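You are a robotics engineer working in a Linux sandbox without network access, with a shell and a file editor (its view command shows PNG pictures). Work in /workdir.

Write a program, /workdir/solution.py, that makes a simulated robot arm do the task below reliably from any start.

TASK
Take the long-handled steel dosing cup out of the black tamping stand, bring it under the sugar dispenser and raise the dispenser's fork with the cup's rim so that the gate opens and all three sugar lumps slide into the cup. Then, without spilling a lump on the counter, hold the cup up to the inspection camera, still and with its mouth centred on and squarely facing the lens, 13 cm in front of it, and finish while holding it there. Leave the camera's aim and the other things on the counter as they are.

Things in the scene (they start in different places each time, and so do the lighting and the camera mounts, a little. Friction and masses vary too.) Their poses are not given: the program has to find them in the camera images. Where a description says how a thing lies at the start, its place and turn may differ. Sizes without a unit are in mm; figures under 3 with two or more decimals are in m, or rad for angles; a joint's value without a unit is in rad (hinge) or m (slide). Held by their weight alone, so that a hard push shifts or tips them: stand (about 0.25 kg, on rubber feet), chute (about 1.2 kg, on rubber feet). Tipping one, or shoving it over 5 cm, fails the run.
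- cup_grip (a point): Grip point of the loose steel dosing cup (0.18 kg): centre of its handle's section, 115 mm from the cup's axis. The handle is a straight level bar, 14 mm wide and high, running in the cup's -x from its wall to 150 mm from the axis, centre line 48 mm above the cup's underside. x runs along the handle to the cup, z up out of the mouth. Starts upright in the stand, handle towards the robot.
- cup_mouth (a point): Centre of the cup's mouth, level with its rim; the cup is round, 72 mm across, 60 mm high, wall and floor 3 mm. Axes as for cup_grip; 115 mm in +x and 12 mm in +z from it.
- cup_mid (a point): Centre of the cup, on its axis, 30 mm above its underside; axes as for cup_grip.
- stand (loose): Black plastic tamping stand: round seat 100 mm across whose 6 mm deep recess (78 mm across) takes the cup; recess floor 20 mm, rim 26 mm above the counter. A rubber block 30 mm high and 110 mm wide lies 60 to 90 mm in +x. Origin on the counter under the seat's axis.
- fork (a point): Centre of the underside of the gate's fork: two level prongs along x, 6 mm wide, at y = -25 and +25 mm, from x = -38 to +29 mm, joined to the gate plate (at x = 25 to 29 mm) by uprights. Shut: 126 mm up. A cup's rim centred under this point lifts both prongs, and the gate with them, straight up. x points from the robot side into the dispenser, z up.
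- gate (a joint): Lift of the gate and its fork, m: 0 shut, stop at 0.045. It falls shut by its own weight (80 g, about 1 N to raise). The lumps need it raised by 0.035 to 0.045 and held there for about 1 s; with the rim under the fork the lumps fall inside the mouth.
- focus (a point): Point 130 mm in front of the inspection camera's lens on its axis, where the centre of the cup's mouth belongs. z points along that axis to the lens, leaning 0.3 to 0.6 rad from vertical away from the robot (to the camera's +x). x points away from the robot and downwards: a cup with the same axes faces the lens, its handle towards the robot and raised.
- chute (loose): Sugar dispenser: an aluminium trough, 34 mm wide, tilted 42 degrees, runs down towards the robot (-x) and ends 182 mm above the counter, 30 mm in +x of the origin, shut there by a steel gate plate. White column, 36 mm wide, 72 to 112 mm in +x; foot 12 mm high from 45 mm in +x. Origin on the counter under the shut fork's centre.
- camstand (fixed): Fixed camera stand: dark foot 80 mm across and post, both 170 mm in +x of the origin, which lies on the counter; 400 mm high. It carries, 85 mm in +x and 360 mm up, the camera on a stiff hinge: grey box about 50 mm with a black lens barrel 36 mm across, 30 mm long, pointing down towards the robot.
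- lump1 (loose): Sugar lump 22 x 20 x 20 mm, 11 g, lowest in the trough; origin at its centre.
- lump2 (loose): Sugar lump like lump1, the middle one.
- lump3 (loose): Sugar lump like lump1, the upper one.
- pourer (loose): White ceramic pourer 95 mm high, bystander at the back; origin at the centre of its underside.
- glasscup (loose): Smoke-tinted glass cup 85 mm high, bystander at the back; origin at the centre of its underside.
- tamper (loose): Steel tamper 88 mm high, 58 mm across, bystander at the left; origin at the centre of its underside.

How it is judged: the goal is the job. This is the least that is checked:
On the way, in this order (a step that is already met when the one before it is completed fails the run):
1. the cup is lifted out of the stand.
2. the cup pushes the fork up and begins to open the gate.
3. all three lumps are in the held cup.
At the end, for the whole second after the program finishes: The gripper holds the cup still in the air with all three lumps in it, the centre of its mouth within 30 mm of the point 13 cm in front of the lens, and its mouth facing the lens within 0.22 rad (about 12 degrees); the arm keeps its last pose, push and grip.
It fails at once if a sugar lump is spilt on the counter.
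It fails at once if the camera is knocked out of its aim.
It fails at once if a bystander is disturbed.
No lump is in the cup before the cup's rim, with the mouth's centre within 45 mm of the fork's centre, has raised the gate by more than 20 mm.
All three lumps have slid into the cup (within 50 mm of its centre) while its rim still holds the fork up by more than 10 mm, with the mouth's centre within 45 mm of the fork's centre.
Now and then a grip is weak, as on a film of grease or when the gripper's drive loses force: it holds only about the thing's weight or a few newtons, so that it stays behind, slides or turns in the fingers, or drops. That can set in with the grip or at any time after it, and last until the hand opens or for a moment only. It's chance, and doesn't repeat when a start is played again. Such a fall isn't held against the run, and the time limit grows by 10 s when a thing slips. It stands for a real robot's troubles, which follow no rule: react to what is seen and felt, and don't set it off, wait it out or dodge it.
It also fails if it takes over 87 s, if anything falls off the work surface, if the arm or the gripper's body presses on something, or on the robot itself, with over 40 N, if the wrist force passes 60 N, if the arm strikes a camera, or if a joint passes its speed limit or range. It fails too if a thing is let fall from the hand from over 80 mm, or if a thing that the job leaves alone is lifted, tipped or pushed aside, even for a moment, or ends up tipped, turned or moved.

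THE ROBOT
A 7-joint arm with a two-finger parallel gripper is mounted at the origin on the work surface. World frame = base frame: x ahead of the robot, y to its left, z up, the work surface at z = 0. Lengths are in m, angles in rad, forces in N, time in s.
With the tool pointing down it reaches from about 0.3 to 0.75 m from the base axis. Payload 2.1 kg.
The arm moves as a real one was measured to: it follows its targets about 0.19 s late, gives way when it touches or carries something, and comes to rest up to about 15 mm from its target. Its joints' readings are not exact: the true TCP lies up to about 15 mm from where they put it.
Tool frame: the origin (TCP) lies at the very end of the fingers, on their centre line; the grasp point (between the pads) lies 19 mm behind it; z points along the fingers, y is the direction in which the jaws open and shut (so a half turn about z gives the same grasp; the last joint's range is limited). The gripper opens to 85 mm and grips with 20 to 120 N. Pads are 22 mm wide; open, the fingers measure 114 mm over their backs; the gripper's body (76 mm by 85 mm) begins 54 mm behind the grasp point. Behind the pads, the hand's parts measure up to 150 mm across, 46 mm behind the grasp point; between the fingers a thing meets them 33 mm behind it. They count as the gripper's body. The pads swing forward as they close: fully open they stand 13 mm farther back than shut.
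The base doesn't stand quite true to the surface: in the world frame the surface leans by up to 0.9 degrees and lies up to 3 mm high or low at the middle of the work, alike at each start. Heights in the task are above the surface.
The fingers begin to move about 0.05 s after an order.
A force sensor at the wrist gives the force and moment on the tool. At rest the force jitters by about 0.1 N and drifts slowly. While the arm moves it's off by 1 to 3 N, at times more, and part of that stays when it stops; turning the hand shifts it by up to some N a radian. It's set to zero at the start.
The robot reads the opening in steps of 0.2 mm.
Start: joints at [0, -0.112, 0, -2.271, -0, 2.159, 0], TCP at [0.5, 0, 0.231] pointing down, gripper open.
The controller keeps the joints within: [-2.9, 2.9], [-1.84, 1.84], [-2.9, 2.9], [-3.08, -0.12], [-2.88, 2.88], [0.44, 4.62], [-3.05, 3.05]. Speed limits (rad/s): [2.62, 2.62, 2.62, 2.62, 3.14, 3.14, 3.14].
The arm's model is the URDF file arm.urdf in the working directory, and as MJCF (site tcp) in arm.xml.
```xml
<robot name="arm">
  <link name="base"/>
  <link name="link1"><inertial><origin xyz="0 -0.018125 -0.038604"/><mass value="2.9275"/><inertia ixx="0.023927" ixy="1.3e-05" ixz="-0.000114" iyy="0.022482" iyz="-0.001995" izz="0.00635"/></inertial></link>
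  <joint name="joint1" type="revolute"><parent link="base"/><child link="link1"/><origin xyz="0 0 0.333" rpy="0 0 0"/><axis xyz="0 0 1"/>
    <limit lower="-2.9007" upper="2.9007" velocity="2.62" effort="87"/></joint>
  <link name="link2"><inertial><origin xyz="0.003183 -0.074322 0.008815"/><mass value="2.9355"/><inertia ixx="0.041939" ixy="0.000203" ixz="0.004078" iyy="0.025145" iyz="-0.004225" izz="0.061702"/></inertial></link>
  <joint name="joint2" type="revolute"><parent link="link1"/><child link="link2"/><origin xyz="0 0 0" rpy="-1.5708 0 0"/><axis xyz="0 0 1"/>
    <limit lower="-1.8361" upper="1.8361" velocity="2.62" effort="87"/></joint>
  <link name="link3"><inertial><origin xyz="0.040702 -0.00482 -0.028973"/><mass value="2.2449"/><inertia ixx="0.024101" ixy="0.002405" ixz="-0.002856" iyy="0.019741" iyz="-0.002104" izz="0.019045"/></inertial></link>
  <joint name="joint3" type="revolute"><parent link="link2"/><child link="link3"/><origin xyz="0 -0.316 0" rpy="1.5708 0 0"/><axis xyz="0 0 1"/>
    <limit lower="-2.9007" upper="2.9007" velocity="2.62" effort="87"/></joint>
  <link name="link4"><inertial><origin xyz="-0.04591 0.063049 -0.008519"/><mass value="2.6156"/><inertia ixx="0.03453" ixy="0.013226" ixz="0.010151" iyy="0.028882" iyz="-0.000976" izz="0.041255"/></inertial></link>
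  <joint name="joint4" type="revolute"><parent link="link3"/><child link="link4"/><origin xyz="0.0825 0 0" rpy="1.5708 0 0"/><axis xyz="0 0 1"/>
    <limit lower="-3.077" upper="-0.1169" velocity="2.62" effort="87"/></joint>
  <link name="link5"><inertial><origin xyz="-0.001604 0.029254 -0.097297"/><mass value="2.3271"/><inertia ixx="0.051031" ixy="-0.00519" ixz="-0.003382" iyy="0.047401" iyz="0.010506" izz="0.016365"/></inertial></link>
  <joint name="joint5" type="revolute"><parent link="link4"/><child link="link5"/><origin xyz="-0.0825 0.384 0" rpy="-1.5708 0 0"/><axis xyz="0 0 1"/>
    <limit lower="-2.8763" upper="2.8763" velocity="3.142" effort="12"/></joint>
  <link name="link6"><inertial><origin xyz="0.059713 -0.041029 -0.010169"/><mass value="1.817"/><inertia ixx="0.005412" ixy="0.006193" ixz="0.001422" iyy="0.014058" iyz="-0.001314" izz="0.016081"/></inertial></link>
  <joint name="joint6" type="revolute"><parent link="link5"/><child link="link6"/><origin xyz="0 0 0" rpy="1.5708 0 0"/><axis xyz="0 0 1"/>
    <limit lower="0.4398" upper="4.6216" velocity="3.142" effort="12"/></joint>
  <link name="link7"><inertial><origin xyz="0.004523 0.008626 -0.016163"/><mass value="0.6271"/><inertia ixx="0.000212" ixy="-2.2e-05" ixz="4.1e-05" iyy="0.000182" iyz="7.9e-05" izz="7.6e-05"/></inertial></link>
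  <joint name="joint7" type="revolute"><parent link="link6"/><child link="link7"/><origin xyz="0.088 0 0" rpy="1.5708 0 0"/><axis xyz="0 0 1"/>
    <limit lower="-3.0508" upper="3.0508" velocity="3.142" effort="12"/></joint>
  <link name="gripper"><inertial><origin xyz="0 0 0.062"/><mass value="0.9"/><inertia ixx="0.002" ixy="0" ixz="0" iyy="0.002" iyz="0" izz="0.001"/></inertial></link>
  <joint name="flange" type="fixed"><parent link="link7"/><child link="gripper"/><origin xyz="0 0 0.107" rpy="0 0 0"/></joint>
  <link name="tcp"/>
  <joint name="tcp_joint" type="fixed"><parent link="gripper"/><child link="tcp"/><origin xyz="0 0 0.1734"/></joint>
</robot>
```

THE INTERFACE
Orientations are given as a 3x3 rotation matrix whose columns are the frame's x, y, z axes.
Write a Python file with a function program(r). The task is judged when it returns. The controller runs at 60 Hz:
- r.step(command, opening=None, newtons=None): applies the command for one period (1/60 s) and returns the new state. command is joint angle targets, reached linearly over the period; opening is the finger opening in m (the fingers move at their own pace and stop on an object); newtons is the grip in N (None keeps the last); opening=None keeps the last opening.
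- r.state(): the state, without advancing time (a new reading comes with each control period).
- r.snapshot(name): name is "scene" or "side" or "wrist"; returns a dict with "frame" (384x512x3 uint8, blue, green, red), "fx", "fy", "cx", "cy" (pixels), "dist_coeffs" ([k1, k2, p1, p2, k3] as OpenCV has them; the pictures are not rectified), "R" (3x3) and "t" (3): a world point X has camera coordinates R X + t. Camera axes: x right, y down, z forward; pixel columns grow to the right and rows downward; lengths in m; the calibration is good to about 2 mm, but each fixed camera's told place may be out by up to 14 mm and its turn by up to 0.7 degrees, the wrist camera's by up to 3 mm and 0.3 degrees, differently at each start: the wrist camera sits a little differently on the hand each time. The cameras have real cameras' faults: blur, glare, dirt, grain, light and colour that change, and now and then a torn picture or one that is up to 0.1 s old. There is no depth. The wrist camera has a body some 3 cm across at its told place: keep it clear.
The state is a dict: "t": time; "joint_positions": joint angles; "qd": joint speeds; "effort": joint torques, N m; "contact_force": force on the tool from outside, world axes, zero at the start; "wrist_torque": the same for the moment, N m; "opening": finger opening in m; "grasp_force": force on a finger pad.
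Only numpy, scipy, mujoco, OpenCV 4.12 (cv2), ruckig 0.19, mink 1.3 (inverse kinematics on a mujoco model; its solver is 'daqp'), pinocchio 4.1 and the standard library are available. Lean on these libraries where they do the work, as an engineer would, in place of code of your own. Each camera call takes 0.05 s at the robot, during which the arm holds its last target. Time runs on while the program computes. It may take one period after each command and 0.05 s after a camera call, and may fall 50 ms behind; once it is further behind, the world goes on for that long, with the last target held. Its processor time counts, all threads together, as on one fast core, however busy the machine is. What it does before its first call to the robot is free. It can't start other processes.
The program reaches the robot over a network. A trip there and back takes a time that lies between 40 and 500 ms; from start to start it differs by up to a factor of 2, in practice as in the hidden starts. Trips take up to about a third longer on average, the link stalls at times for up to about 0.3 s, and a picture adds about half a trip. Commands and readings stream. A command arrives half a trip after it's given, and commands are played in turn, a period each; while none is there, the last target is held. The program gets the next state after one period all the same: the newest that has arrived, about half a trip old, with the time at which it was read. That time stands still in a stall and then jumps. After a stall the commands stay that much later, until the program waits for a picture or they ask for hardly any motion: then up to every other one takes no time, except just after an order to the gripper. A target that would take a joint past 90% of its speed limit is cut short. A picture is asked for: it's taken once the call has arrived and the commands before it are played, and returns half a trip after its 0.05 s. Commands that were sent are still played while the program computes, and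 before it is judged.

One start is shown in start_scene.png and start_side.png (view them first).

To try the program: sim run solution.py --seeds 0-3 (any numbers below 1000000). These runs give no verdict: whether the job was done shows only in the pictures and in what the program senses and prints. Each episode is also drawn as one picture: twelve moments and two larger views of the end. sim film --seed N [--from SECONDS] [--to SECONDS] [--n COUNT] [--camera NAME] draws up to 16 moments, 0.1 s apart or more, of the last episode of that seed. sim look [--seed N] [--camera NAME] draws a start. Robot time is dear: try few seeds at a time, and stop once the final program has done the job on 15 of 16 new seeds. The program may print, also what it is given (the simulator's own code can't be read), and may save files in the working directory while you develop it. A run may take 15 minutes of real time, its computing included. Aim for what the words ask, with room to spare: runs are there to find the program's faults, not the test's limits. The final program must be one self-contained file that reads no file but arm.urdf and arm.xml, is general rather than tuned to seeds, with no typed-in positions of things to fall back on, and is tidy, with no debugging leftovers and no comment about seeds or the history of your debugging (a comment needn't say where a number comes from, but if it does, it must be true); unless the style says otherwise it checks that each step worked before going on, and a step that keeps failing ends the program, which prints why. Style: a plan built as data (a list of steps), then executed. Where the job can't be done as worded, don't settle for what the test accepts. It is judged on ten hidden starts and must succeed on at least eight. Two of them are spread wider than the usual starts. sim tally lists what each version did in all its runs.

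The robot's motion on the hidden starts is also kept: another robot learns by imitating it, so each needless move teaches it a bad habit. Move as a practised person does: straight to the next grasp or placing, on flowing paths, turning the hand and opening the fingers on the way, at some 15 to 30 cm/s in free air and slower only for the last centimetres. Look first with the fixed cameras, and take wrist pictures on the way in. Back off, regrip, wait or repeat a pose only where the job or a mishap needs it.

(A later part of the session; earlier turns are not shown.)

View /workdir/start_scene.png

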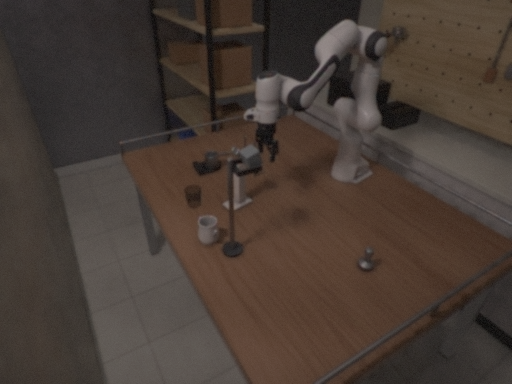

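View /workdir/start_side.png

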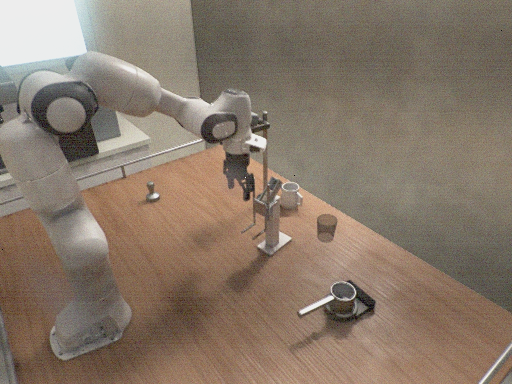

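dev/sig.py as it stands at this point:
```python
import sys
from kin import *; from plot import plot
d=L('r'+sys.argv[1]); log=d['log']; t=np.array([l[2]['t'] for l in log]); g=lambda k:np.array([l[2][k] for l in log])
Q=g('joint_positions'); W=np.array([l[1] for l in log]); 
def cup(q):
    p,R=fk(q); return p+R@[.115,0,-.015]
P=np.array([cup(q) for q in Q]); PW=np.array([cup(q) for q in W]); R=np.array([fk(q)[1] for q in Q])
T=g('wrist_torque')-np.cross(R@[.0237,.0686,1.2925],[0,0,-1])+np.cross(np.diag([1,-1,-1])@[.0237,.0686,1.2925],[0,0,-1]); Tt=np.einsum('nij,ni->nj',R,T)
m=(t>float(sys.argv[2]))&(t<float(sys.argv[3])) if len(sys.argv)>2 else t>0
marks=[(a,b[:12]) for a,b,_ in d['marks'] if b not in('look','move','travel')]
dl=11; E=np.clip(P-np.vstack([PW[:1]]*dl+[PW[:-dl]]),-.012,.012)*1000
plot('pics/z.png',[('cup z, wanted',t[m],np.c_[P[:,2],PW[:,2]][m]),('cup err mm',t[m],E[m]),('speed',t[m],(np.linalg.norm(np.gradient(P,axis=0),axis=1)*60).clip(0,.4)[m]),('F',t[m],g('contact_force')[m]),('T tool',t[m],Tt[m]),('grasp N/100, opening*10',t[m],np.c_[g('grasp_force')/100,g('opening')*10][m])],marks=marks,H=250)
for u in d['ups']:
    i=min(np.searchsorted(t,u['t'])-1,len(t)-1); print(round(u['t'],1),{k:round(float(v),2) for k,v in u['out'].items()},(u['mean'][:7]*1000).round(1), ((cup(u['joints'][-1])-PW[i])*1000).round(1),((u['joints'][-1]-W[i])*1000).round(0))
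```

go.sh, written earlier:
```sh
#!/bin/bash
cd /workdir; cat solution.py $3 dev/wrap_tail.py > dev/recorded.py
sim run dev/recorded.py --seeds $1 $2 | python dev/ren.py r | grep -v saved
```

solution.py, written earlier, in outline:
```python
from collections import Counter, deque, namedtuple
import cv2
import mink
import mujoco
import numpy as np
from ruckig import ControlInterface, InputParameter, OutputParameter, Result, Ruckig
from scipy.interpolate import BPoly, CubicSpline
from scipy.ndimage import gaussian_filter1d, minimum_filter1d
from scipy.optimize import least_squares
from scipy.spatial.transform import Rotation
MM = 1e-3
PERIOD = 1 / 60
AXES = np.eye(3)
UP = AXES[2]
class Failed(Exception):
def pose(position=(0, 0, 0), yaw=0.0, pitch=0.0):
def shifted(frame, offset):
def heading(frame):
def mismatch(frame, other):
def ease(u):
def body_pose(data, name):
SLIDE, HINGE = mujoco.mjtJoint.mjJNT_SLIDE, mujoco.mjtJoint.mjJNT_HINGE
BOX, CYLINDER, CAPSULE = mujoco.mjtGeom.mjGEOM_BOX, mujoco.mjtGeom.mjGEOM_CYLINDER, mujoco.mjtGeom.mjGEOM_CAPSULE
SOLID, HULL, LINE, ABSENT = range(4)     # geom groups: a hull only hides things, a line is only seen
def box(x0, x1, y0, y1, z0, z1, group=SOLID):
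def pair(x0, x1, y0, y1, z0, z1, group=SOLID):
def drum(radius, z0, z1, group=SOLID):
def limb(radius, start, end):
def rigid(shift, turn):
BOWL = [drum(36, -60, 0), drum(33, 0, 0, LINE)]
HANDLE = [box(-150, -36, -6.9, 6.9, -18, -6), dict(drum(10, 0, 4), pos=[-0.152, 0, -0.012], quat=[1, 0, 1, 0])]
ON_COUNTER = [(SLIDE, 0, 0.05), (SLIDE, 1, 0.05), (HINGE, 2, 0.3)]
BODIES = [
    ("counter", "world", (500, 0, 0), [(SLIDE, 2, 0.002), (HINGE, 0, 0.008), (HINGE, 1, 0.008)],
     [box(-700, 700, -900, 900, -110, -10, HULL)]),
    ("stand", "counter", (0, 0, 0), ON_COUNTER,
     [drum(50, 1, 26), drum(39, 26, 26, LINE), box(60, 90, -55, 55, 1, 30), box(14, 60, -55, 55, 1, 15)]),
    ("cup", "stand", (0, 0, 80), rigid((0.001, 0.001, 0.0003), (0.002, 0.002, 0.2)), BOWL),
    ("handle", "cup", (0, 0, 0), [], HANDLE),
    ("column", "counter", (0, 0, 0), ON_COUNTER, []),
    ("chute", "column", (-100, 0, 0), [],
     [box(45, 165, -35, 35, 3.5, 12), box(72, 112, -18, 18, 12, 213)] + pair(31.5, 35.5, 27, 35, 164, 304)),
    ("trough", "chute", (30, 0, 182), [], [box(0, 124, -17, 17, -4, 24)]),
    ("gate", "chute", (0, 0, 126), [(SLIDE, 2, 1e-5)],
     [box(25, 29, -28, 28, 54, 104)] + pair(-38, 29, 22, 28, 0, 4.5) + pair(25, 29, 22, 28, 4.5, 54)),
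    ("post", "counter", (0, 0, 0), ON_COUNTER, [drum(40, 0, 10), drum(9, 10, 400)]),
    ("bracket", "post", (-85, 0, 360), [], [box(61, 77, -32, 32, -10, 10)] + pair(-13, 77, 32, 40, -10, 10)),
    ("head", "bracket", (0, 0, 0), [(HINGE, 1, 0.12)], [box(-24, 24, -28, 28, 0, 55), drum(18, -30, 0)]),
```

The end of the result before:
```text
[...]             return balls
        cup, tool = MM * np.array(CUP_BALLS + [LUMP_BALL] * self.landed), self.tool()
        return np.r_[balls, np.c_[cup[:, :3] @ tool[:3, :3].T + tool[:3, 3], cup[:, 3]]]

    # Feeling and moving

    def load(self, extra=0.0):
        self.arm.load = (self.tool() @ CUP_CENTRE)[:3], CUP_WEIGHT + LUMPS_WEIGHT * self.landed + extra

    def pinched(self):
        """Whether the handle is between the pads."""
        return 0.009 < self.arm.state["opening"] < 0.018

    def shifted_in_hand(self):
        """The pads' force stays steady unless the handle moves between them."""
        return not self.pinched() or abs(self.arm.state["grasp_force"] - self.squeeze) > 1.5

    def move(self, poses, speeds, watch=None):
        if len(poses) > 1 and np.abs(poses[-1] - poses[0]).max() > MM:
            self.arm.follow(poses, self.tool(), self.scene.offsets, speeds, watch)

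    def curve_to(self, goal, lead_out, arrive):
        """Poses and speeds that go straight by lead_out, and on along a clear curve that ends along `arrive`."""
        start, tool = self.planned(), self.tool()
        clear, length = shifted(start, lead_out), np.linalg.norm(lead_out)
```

```bash
cd /workdir && export OMP_NUM_THREADS=1 OPENBLAS_NUM_THREADS=1; cp solution.py dev/v2a.py; time dev/go.sh 11 ""
```

```text
seed 11: ran (25.45 s, 1.39 s of it while the program computed)
  peaks (forces smoothed over 0.04 s; joint_speed as a share of its limit): {'wrist_N': 3.81, 'joint_speed': 0.41}
  printed:
    gate held 30 mm up
    11.7 s, raise the fork: the gate did not stay clear of the lumps
    gate held 42 mm up
    holding the cup 4 mm and 0.01 rad from the camera's focus, as seen
    end t 23.9833
seed 11 drawn, picture: /workdir/pics/film_26_11.png
1 run

real	0m47.159s
user	0m0.080s
sys	0m0.013s
```

View /workdir/pics/film_26_11.png

```bash
cd /workdir && export OMP_NUM_THREADS=1 OPENBLAS_NUM_THREADS=1; cat dev/kin.py dev/plot.py; python dev/sig.py 11; python - <<'E'
import pickle
d=pickle.load(open('data/r11.pkl','rb'));print(d['marks'])
E
```

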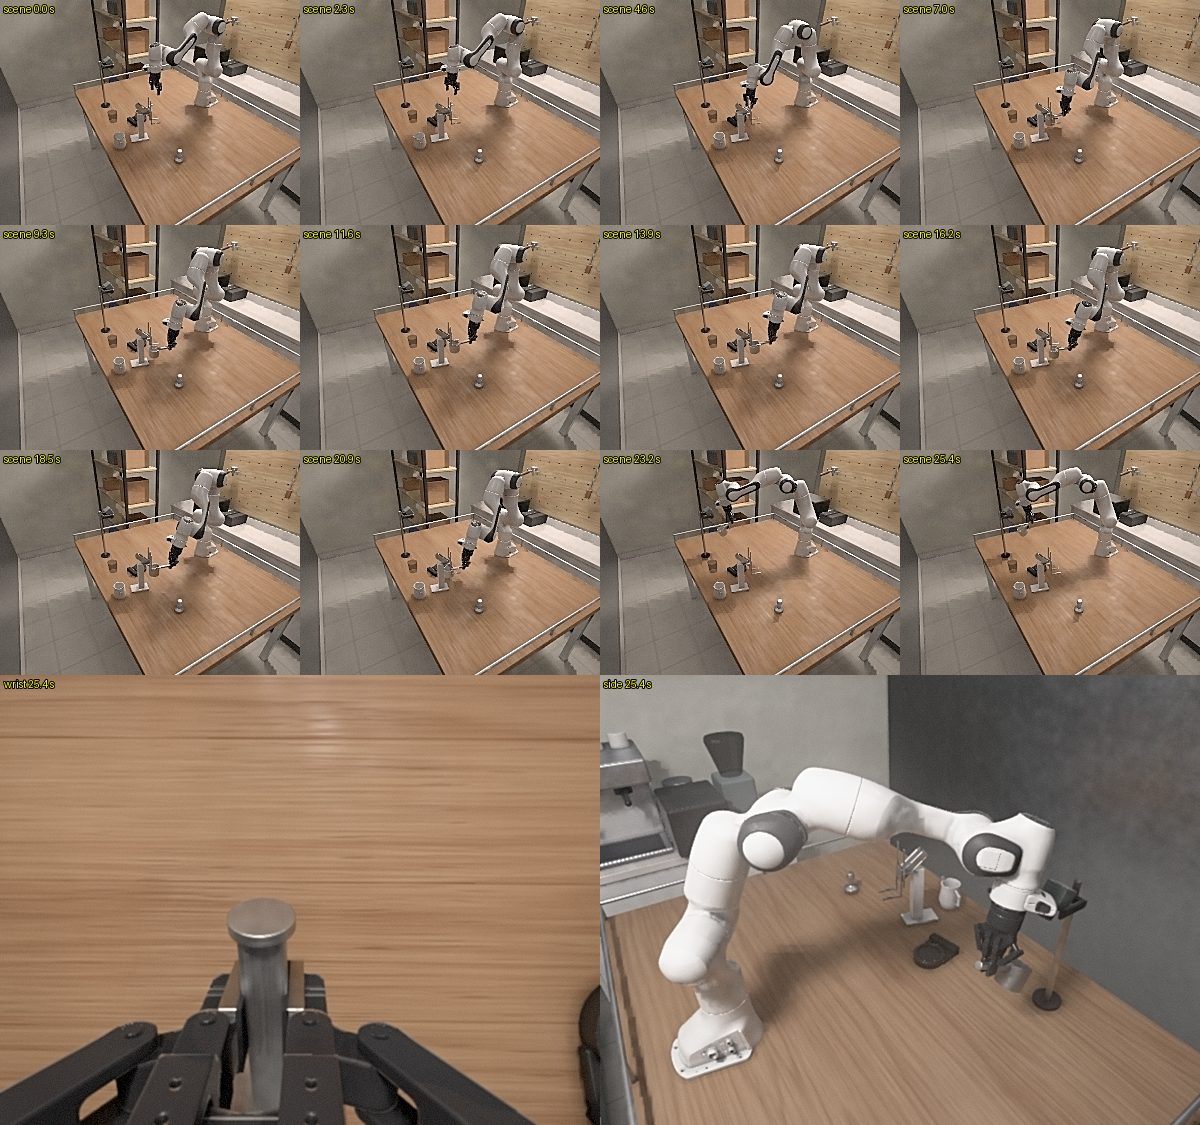

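```text
import numpy as np, mujoco, pickle, cv2
from scipy.spatial.transform import Rotation as Rot
np.set_printoptions(precision=4,suppress=True,linewidth=160)
M=mujoco.MjModel.from_xml_path('/workdir/arm.xml'); D=mujoco.MjData(M)
Q0=np.array([0,-0.112,0,-2.271,0,2.159,0.])
def fk(q):
    D.qpos[:]=q; mujoco.mj_kinematics(M,D); return D.site_xpos[0].copy(),D.site_xmat[0].reshape(3,3).copy()
def ik(p,R,q,n=100):
    q=q.copy(); J=np.zeros((6,7))
    for i in range(n):
        a,B=fk(q); mujoco.mj_comPos(M,D); mujoco.mj_jacSite(M,D,J[:3],J[3:],0)
        e=np.r_[p-a,Rot.from_matrix(R@B.T).as_rotvec()]
        Jp=J.T@np.linalg.inv(J@J.T+1e-4*np.eye(6))
        dq=Jp@e+(np.eye(7)-Jp@J)@(Q0-q)*0.02*(i<n-10)
        q=np.clip(q+dq*min(1,.2/np.abs(dq).max()),M.jnt_range[:,0]+.05,M.jnt_range[:,1]-.05)
    return q,np.abs(e).max()
def back(p,uv,z):
    d=p['R'].T@np.array([(uv[0]-p['cx'])/p['fx'],(uv[1]-p['cy'])/p['fy'],1]); c=-p['R'].T@p['t']
    return c+d*(z-c[2])/d[2]
def L(n): return pickle.load(open(f'/workdir/data/{n}.pkl','rb'))
import cv2,numpy as np
COL=[(0,0,220),(0,150,0),(220,0,0),(0,150,200),(200,0,200),(150,150,0),(0,0,0)]
def plot(fn,panels,W=1800,H=230,marks=()):
    ims=[]
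    for title,t,Y in panels:
        Y=np.asarray(Y,float).reshape(len(t),-1); t=np.asarray(t,float); im=np.full((H,W,3),255,np.uint8)
        lo,hi=np.nanmin(Y),np.nanmax(Y); hi+=1e-9
        X=lambda x:(60+(x-t[0])/(t[-1]-t[0])*(W-70))
        for v in np.linspace(lo,hi,5):
            y=int(H-15-(v-lo)/(hi-lo)*(H-30)); cv2.line(im,(60,y),(W,y),(220,220,220)); cv2.putText(im,f'{v:.3g}',(0,y+4),0,.4,(0,0,0))
        st=max(.5,np.ceil((t[-1]-t[0])/30))
        for x in np.arange(np.ceil(t[0]),t[-1],st): cv2.line(im,(int(X(x)),0),(int(X(x)),H),(230,230,230)); cv2.putText(im,f'{x:g}',(int(X(x)),H-2),0,.4,(0,0,0))
        for x,l in marks: cv2.line(im,(int(X(x)),0),(int(X(x)),H),(150,150,150)); cv2.putText(im,l,(int(X(x)),28),0,.4,(90,90,90))
        for k in range(Y.shape[1]):
            cv2.polylines(im,[(np.c_[X(t),H-15-(Y[:,k]-lo)/(hi-lo)*(H-30)]*8).astype(np.int32)],False,COL[k%7],1,cv2.LINE_AA,3)
        cv2.putText(im,title,(70,14),0,.5,(0,0,0)); ims.append(im)
    cv2.imwrite(fn,np.vstack(ims))
1.4 {'stand': 0.42, 'column': 0.41, 'post': 0.5, 'cup': 0.53} [0. 0. 0. 0. 0. 0. 0.] [  0.8 382.7   4.4] [ 588. -530.    5. -793.  153.  451.  581.]
1.4 {'pads': 0.96, 'stand': 0.76, 'cup': 0.85, 'column': 0.0, 'post': 0.0} [-2.3  4.2 -2.5 -5.1  7.8 -9.7  5.1] [  0.8 382.8   4.4] [ 588. -530.    5. -793.  153.  451.  581.]
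3.1 {'cup': 0.9, 'pads': 1.05, 'stand': 0.79, 'column': 0.0, 'post': 0.0} [-2.3  5.6 -2.3 -2.9 15.6 -6.6  5.2] [ 2.2 -0.8 -0.7] [ 1.  7. -1.  7. -4.  1.  3.]
8.7 {'column': 0.41, 'held': 0.62, 'stand': 0.51, 'post': 0.49} [-0.8  7.3 -0.1 -2.6 16.3 -4.2  7.3] [ 0.9 -0.6 -0.6] [-2.  3.  0.  3. -1. -3. -5.]
11.9 {'held': 0.56, 'column': 0.43, 'stand': 0.51, 'post': 0.49} [-0.5  6.9  0.3 -3.  16.4 -4.2  7.3] [ 1.  -0.4 -1.5] [ 2.  6. -3.  4. -0. -1.  1.]
13.1 {'held': 0.57} [-0.2  6.5  0.6 -3.4 16.5 -4.   7.5] [ 1.  -0.4 -1.4] [ 2.  5. -3.  4. -0. -1.  1.]
15.9 {'column': 0.42, 'held': 0.61, 'stand': 0.51, 'post': 0.48} [-0.2  6.7  0.7 -3.5 16.5 -3.5  7.5] [-0.2 -0.4 -0.7] [ 0.  0. -0.  0. 10. -2. -7.]
19.2 {'held': 0.63, 'column': 0.44, 'stand': 0.53, 'post': 0.48} [-0.6  6.9  0.7 -4.1 17.9 -1.6 10.5] [-0.2 -0.4 -1.2] [-1.  2.  1. -0. -6.  1.  6.]
23.9 {'post': 0.41, 'held': 0.57, 'column': 0.46, 'stand': 0.47} [ 0.9  4.6  2.3 -5.8 19.3 -1.9 11.7] [ 0.2  1.1 -0.3] [ 3. -4.  1. -7. -5.  5.  6.]
[(1.4417, 'come_over_handle', 0), (3.1083, 'grip_handle', 81), (5.1667, 'carry_to_fork', 204), (8.75, 'raise_fork', 359), (11.8833, 'inspect_grip', 490), (13.3667, 'carry_to_fork', 520), (15.9167, 'raise_fork', 613), (19.275, 'carry_to_camera', 742), (23.9, 'face_lens', 968)]
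```

```bash
cd /workdir && export OMP_NUM_THREADS=1 OPENBLAS_NUM_THREADS=1; cat > dev/sig.py <<'E'
import sys
from kin import *; from plot import plot
d=L('r'+sys.argv[1]); log=d['log']; t=np.array([l[2]['t'] for l in log]); g=lambda k:np.array([l[2][k] for l in log])
Q=g('joint_positions'); W=np.array([l[1] for l in log]); 
def cup(q):
    p,R=fk(q); return p+R@[.115,0,-.015]
P=np.array([cup(q) for q in Q]); PW=np.array([cup(q) for q in W]); R=np.array([fk(q)[1] for q in Q])
T=g('wrist_torque')-np.cross(R@[.0237,.0686,1.2925],[0,0,-1])+np.cross(np.diag([1,-1,-1])@[.0237,.0686,1.2925],[0,0,-1]); Tt=np.einsum('nij,ni->nj',R,T)
m=(t>float(sys.argv[2]))&(t<float(sys.argv[3])) if len(sys.argv)>2 else t>0
marks=[(a,b[:12]) for a,b,_ in d['marks'] if b not in('look','move','travel')]
dl=11; E=np.clip(P-np.vstack([PW[:1]]*dl+[PW[:-dl]]),-.012,.012)*1000
X=np.array([l[4] for l in log])
plot('pics/z.png',[('cup z, wanted',t[m],np.c_[P[:,2],PW[:,2]][m]),('cup err mm',t[m],E[m]),('speed',t[m],(np.linalg.norm(np.gradient(P,axis=0),axis=1)*60).clip(0,.4)[m]),('F',t[m],g('contact_force')[m]),('T tool y, -excess',t[m],np.c_[Tt[:,1],-X][m]),('grasp N/100, opening*10',t[m],np.c_[g('grasp_force')/100,g('opening')*10][m])],marks=marks,H=230)
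import sys; sys.path.insert(0,'/workdir'); import solution as S; s=S.Scene()
for u in d['ups']:
    print(round(u['t'],1),{k:round(float(v),2) for k,v in u['out'].items()},'grip',(u['mean'][s.freedoms('grip')]*1000).round(1),'gate',(u['mean'][s.freedoms('gate')]*1000).round(1),'tilt',(u['mean'][s.freedoms('head')]+.45).round(3))
E
python dev/sig.py 11; cp pics/z.png pics/z2.png; python dev/sig.py 11 8 20 >/dev/null
```

View /workdir/pics/z2.png

View /workdir/pics/z.png

```text
1.4 {'stand': 0.42, 'column': 0.41, 'post': 0.5, 'cup': 0.53} grip [0. 0. 0. 0. 0. 0.] gate [-0.] tilt [0.519]
1.4 {'pads': 0.96, 'stand': 0.76, 'cup': 0.85, 'column': 0.0, 'post': 0.0} grip [0. 0. 0. 0. 0. 0.] gate [-0.] tilt [0.519]
3.1 {'cup': 0.9, 'pads': 1.05, 'stand': 0.79, 'column': 0.0, 'post': 0.0} grip [0. 0. 0. 0. 0. 0.] gate [-0.] tilt [0.519]
8.7 {'column': 0.41, 'held': 0.62, 'stand': 0.51, 'post': 0.49} grip [ 1.8 -0.2 -0.   0.4  6.   1. ] gate [-0.] tilt [0.516]
11.9 {'held': 0.56, 'column': 0.43, 'stand': 0.51, 'post': 0.49} grip [  1.6  -0.2  -0.    0.8 129.8   1.5] gate [31.5] tilt [0.514]
13.1 {'held': 0.57} grip [  1.5  -0.2   0.2   1.1 125.2   1.8] gate [0.] tilt [0.514]
15.9 {'column': 0.42, 'held': 0.61, 'stand': 0.51, 'post': 0.48} grip [  1.6  -0.2  -0.    1.4 126.5   2.1] gate [-0.] tilt [0.514]
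19.2 {'held': 0.63, 'column': 0.44, 'stand': 0.53, 'post': 0.48} grip [  1.6  -0.1   0.3   1.4 121.3   2.2] gate [40.4] tilt [0.512]
23.9 {'post': 0.41, 'held': 0.57, 'column': 0.46, 'stand': 0.47} grip [  1.6  -0.1   0.3   1.5 121.3   2.5] gate [-0.] tilt [0.508]
```

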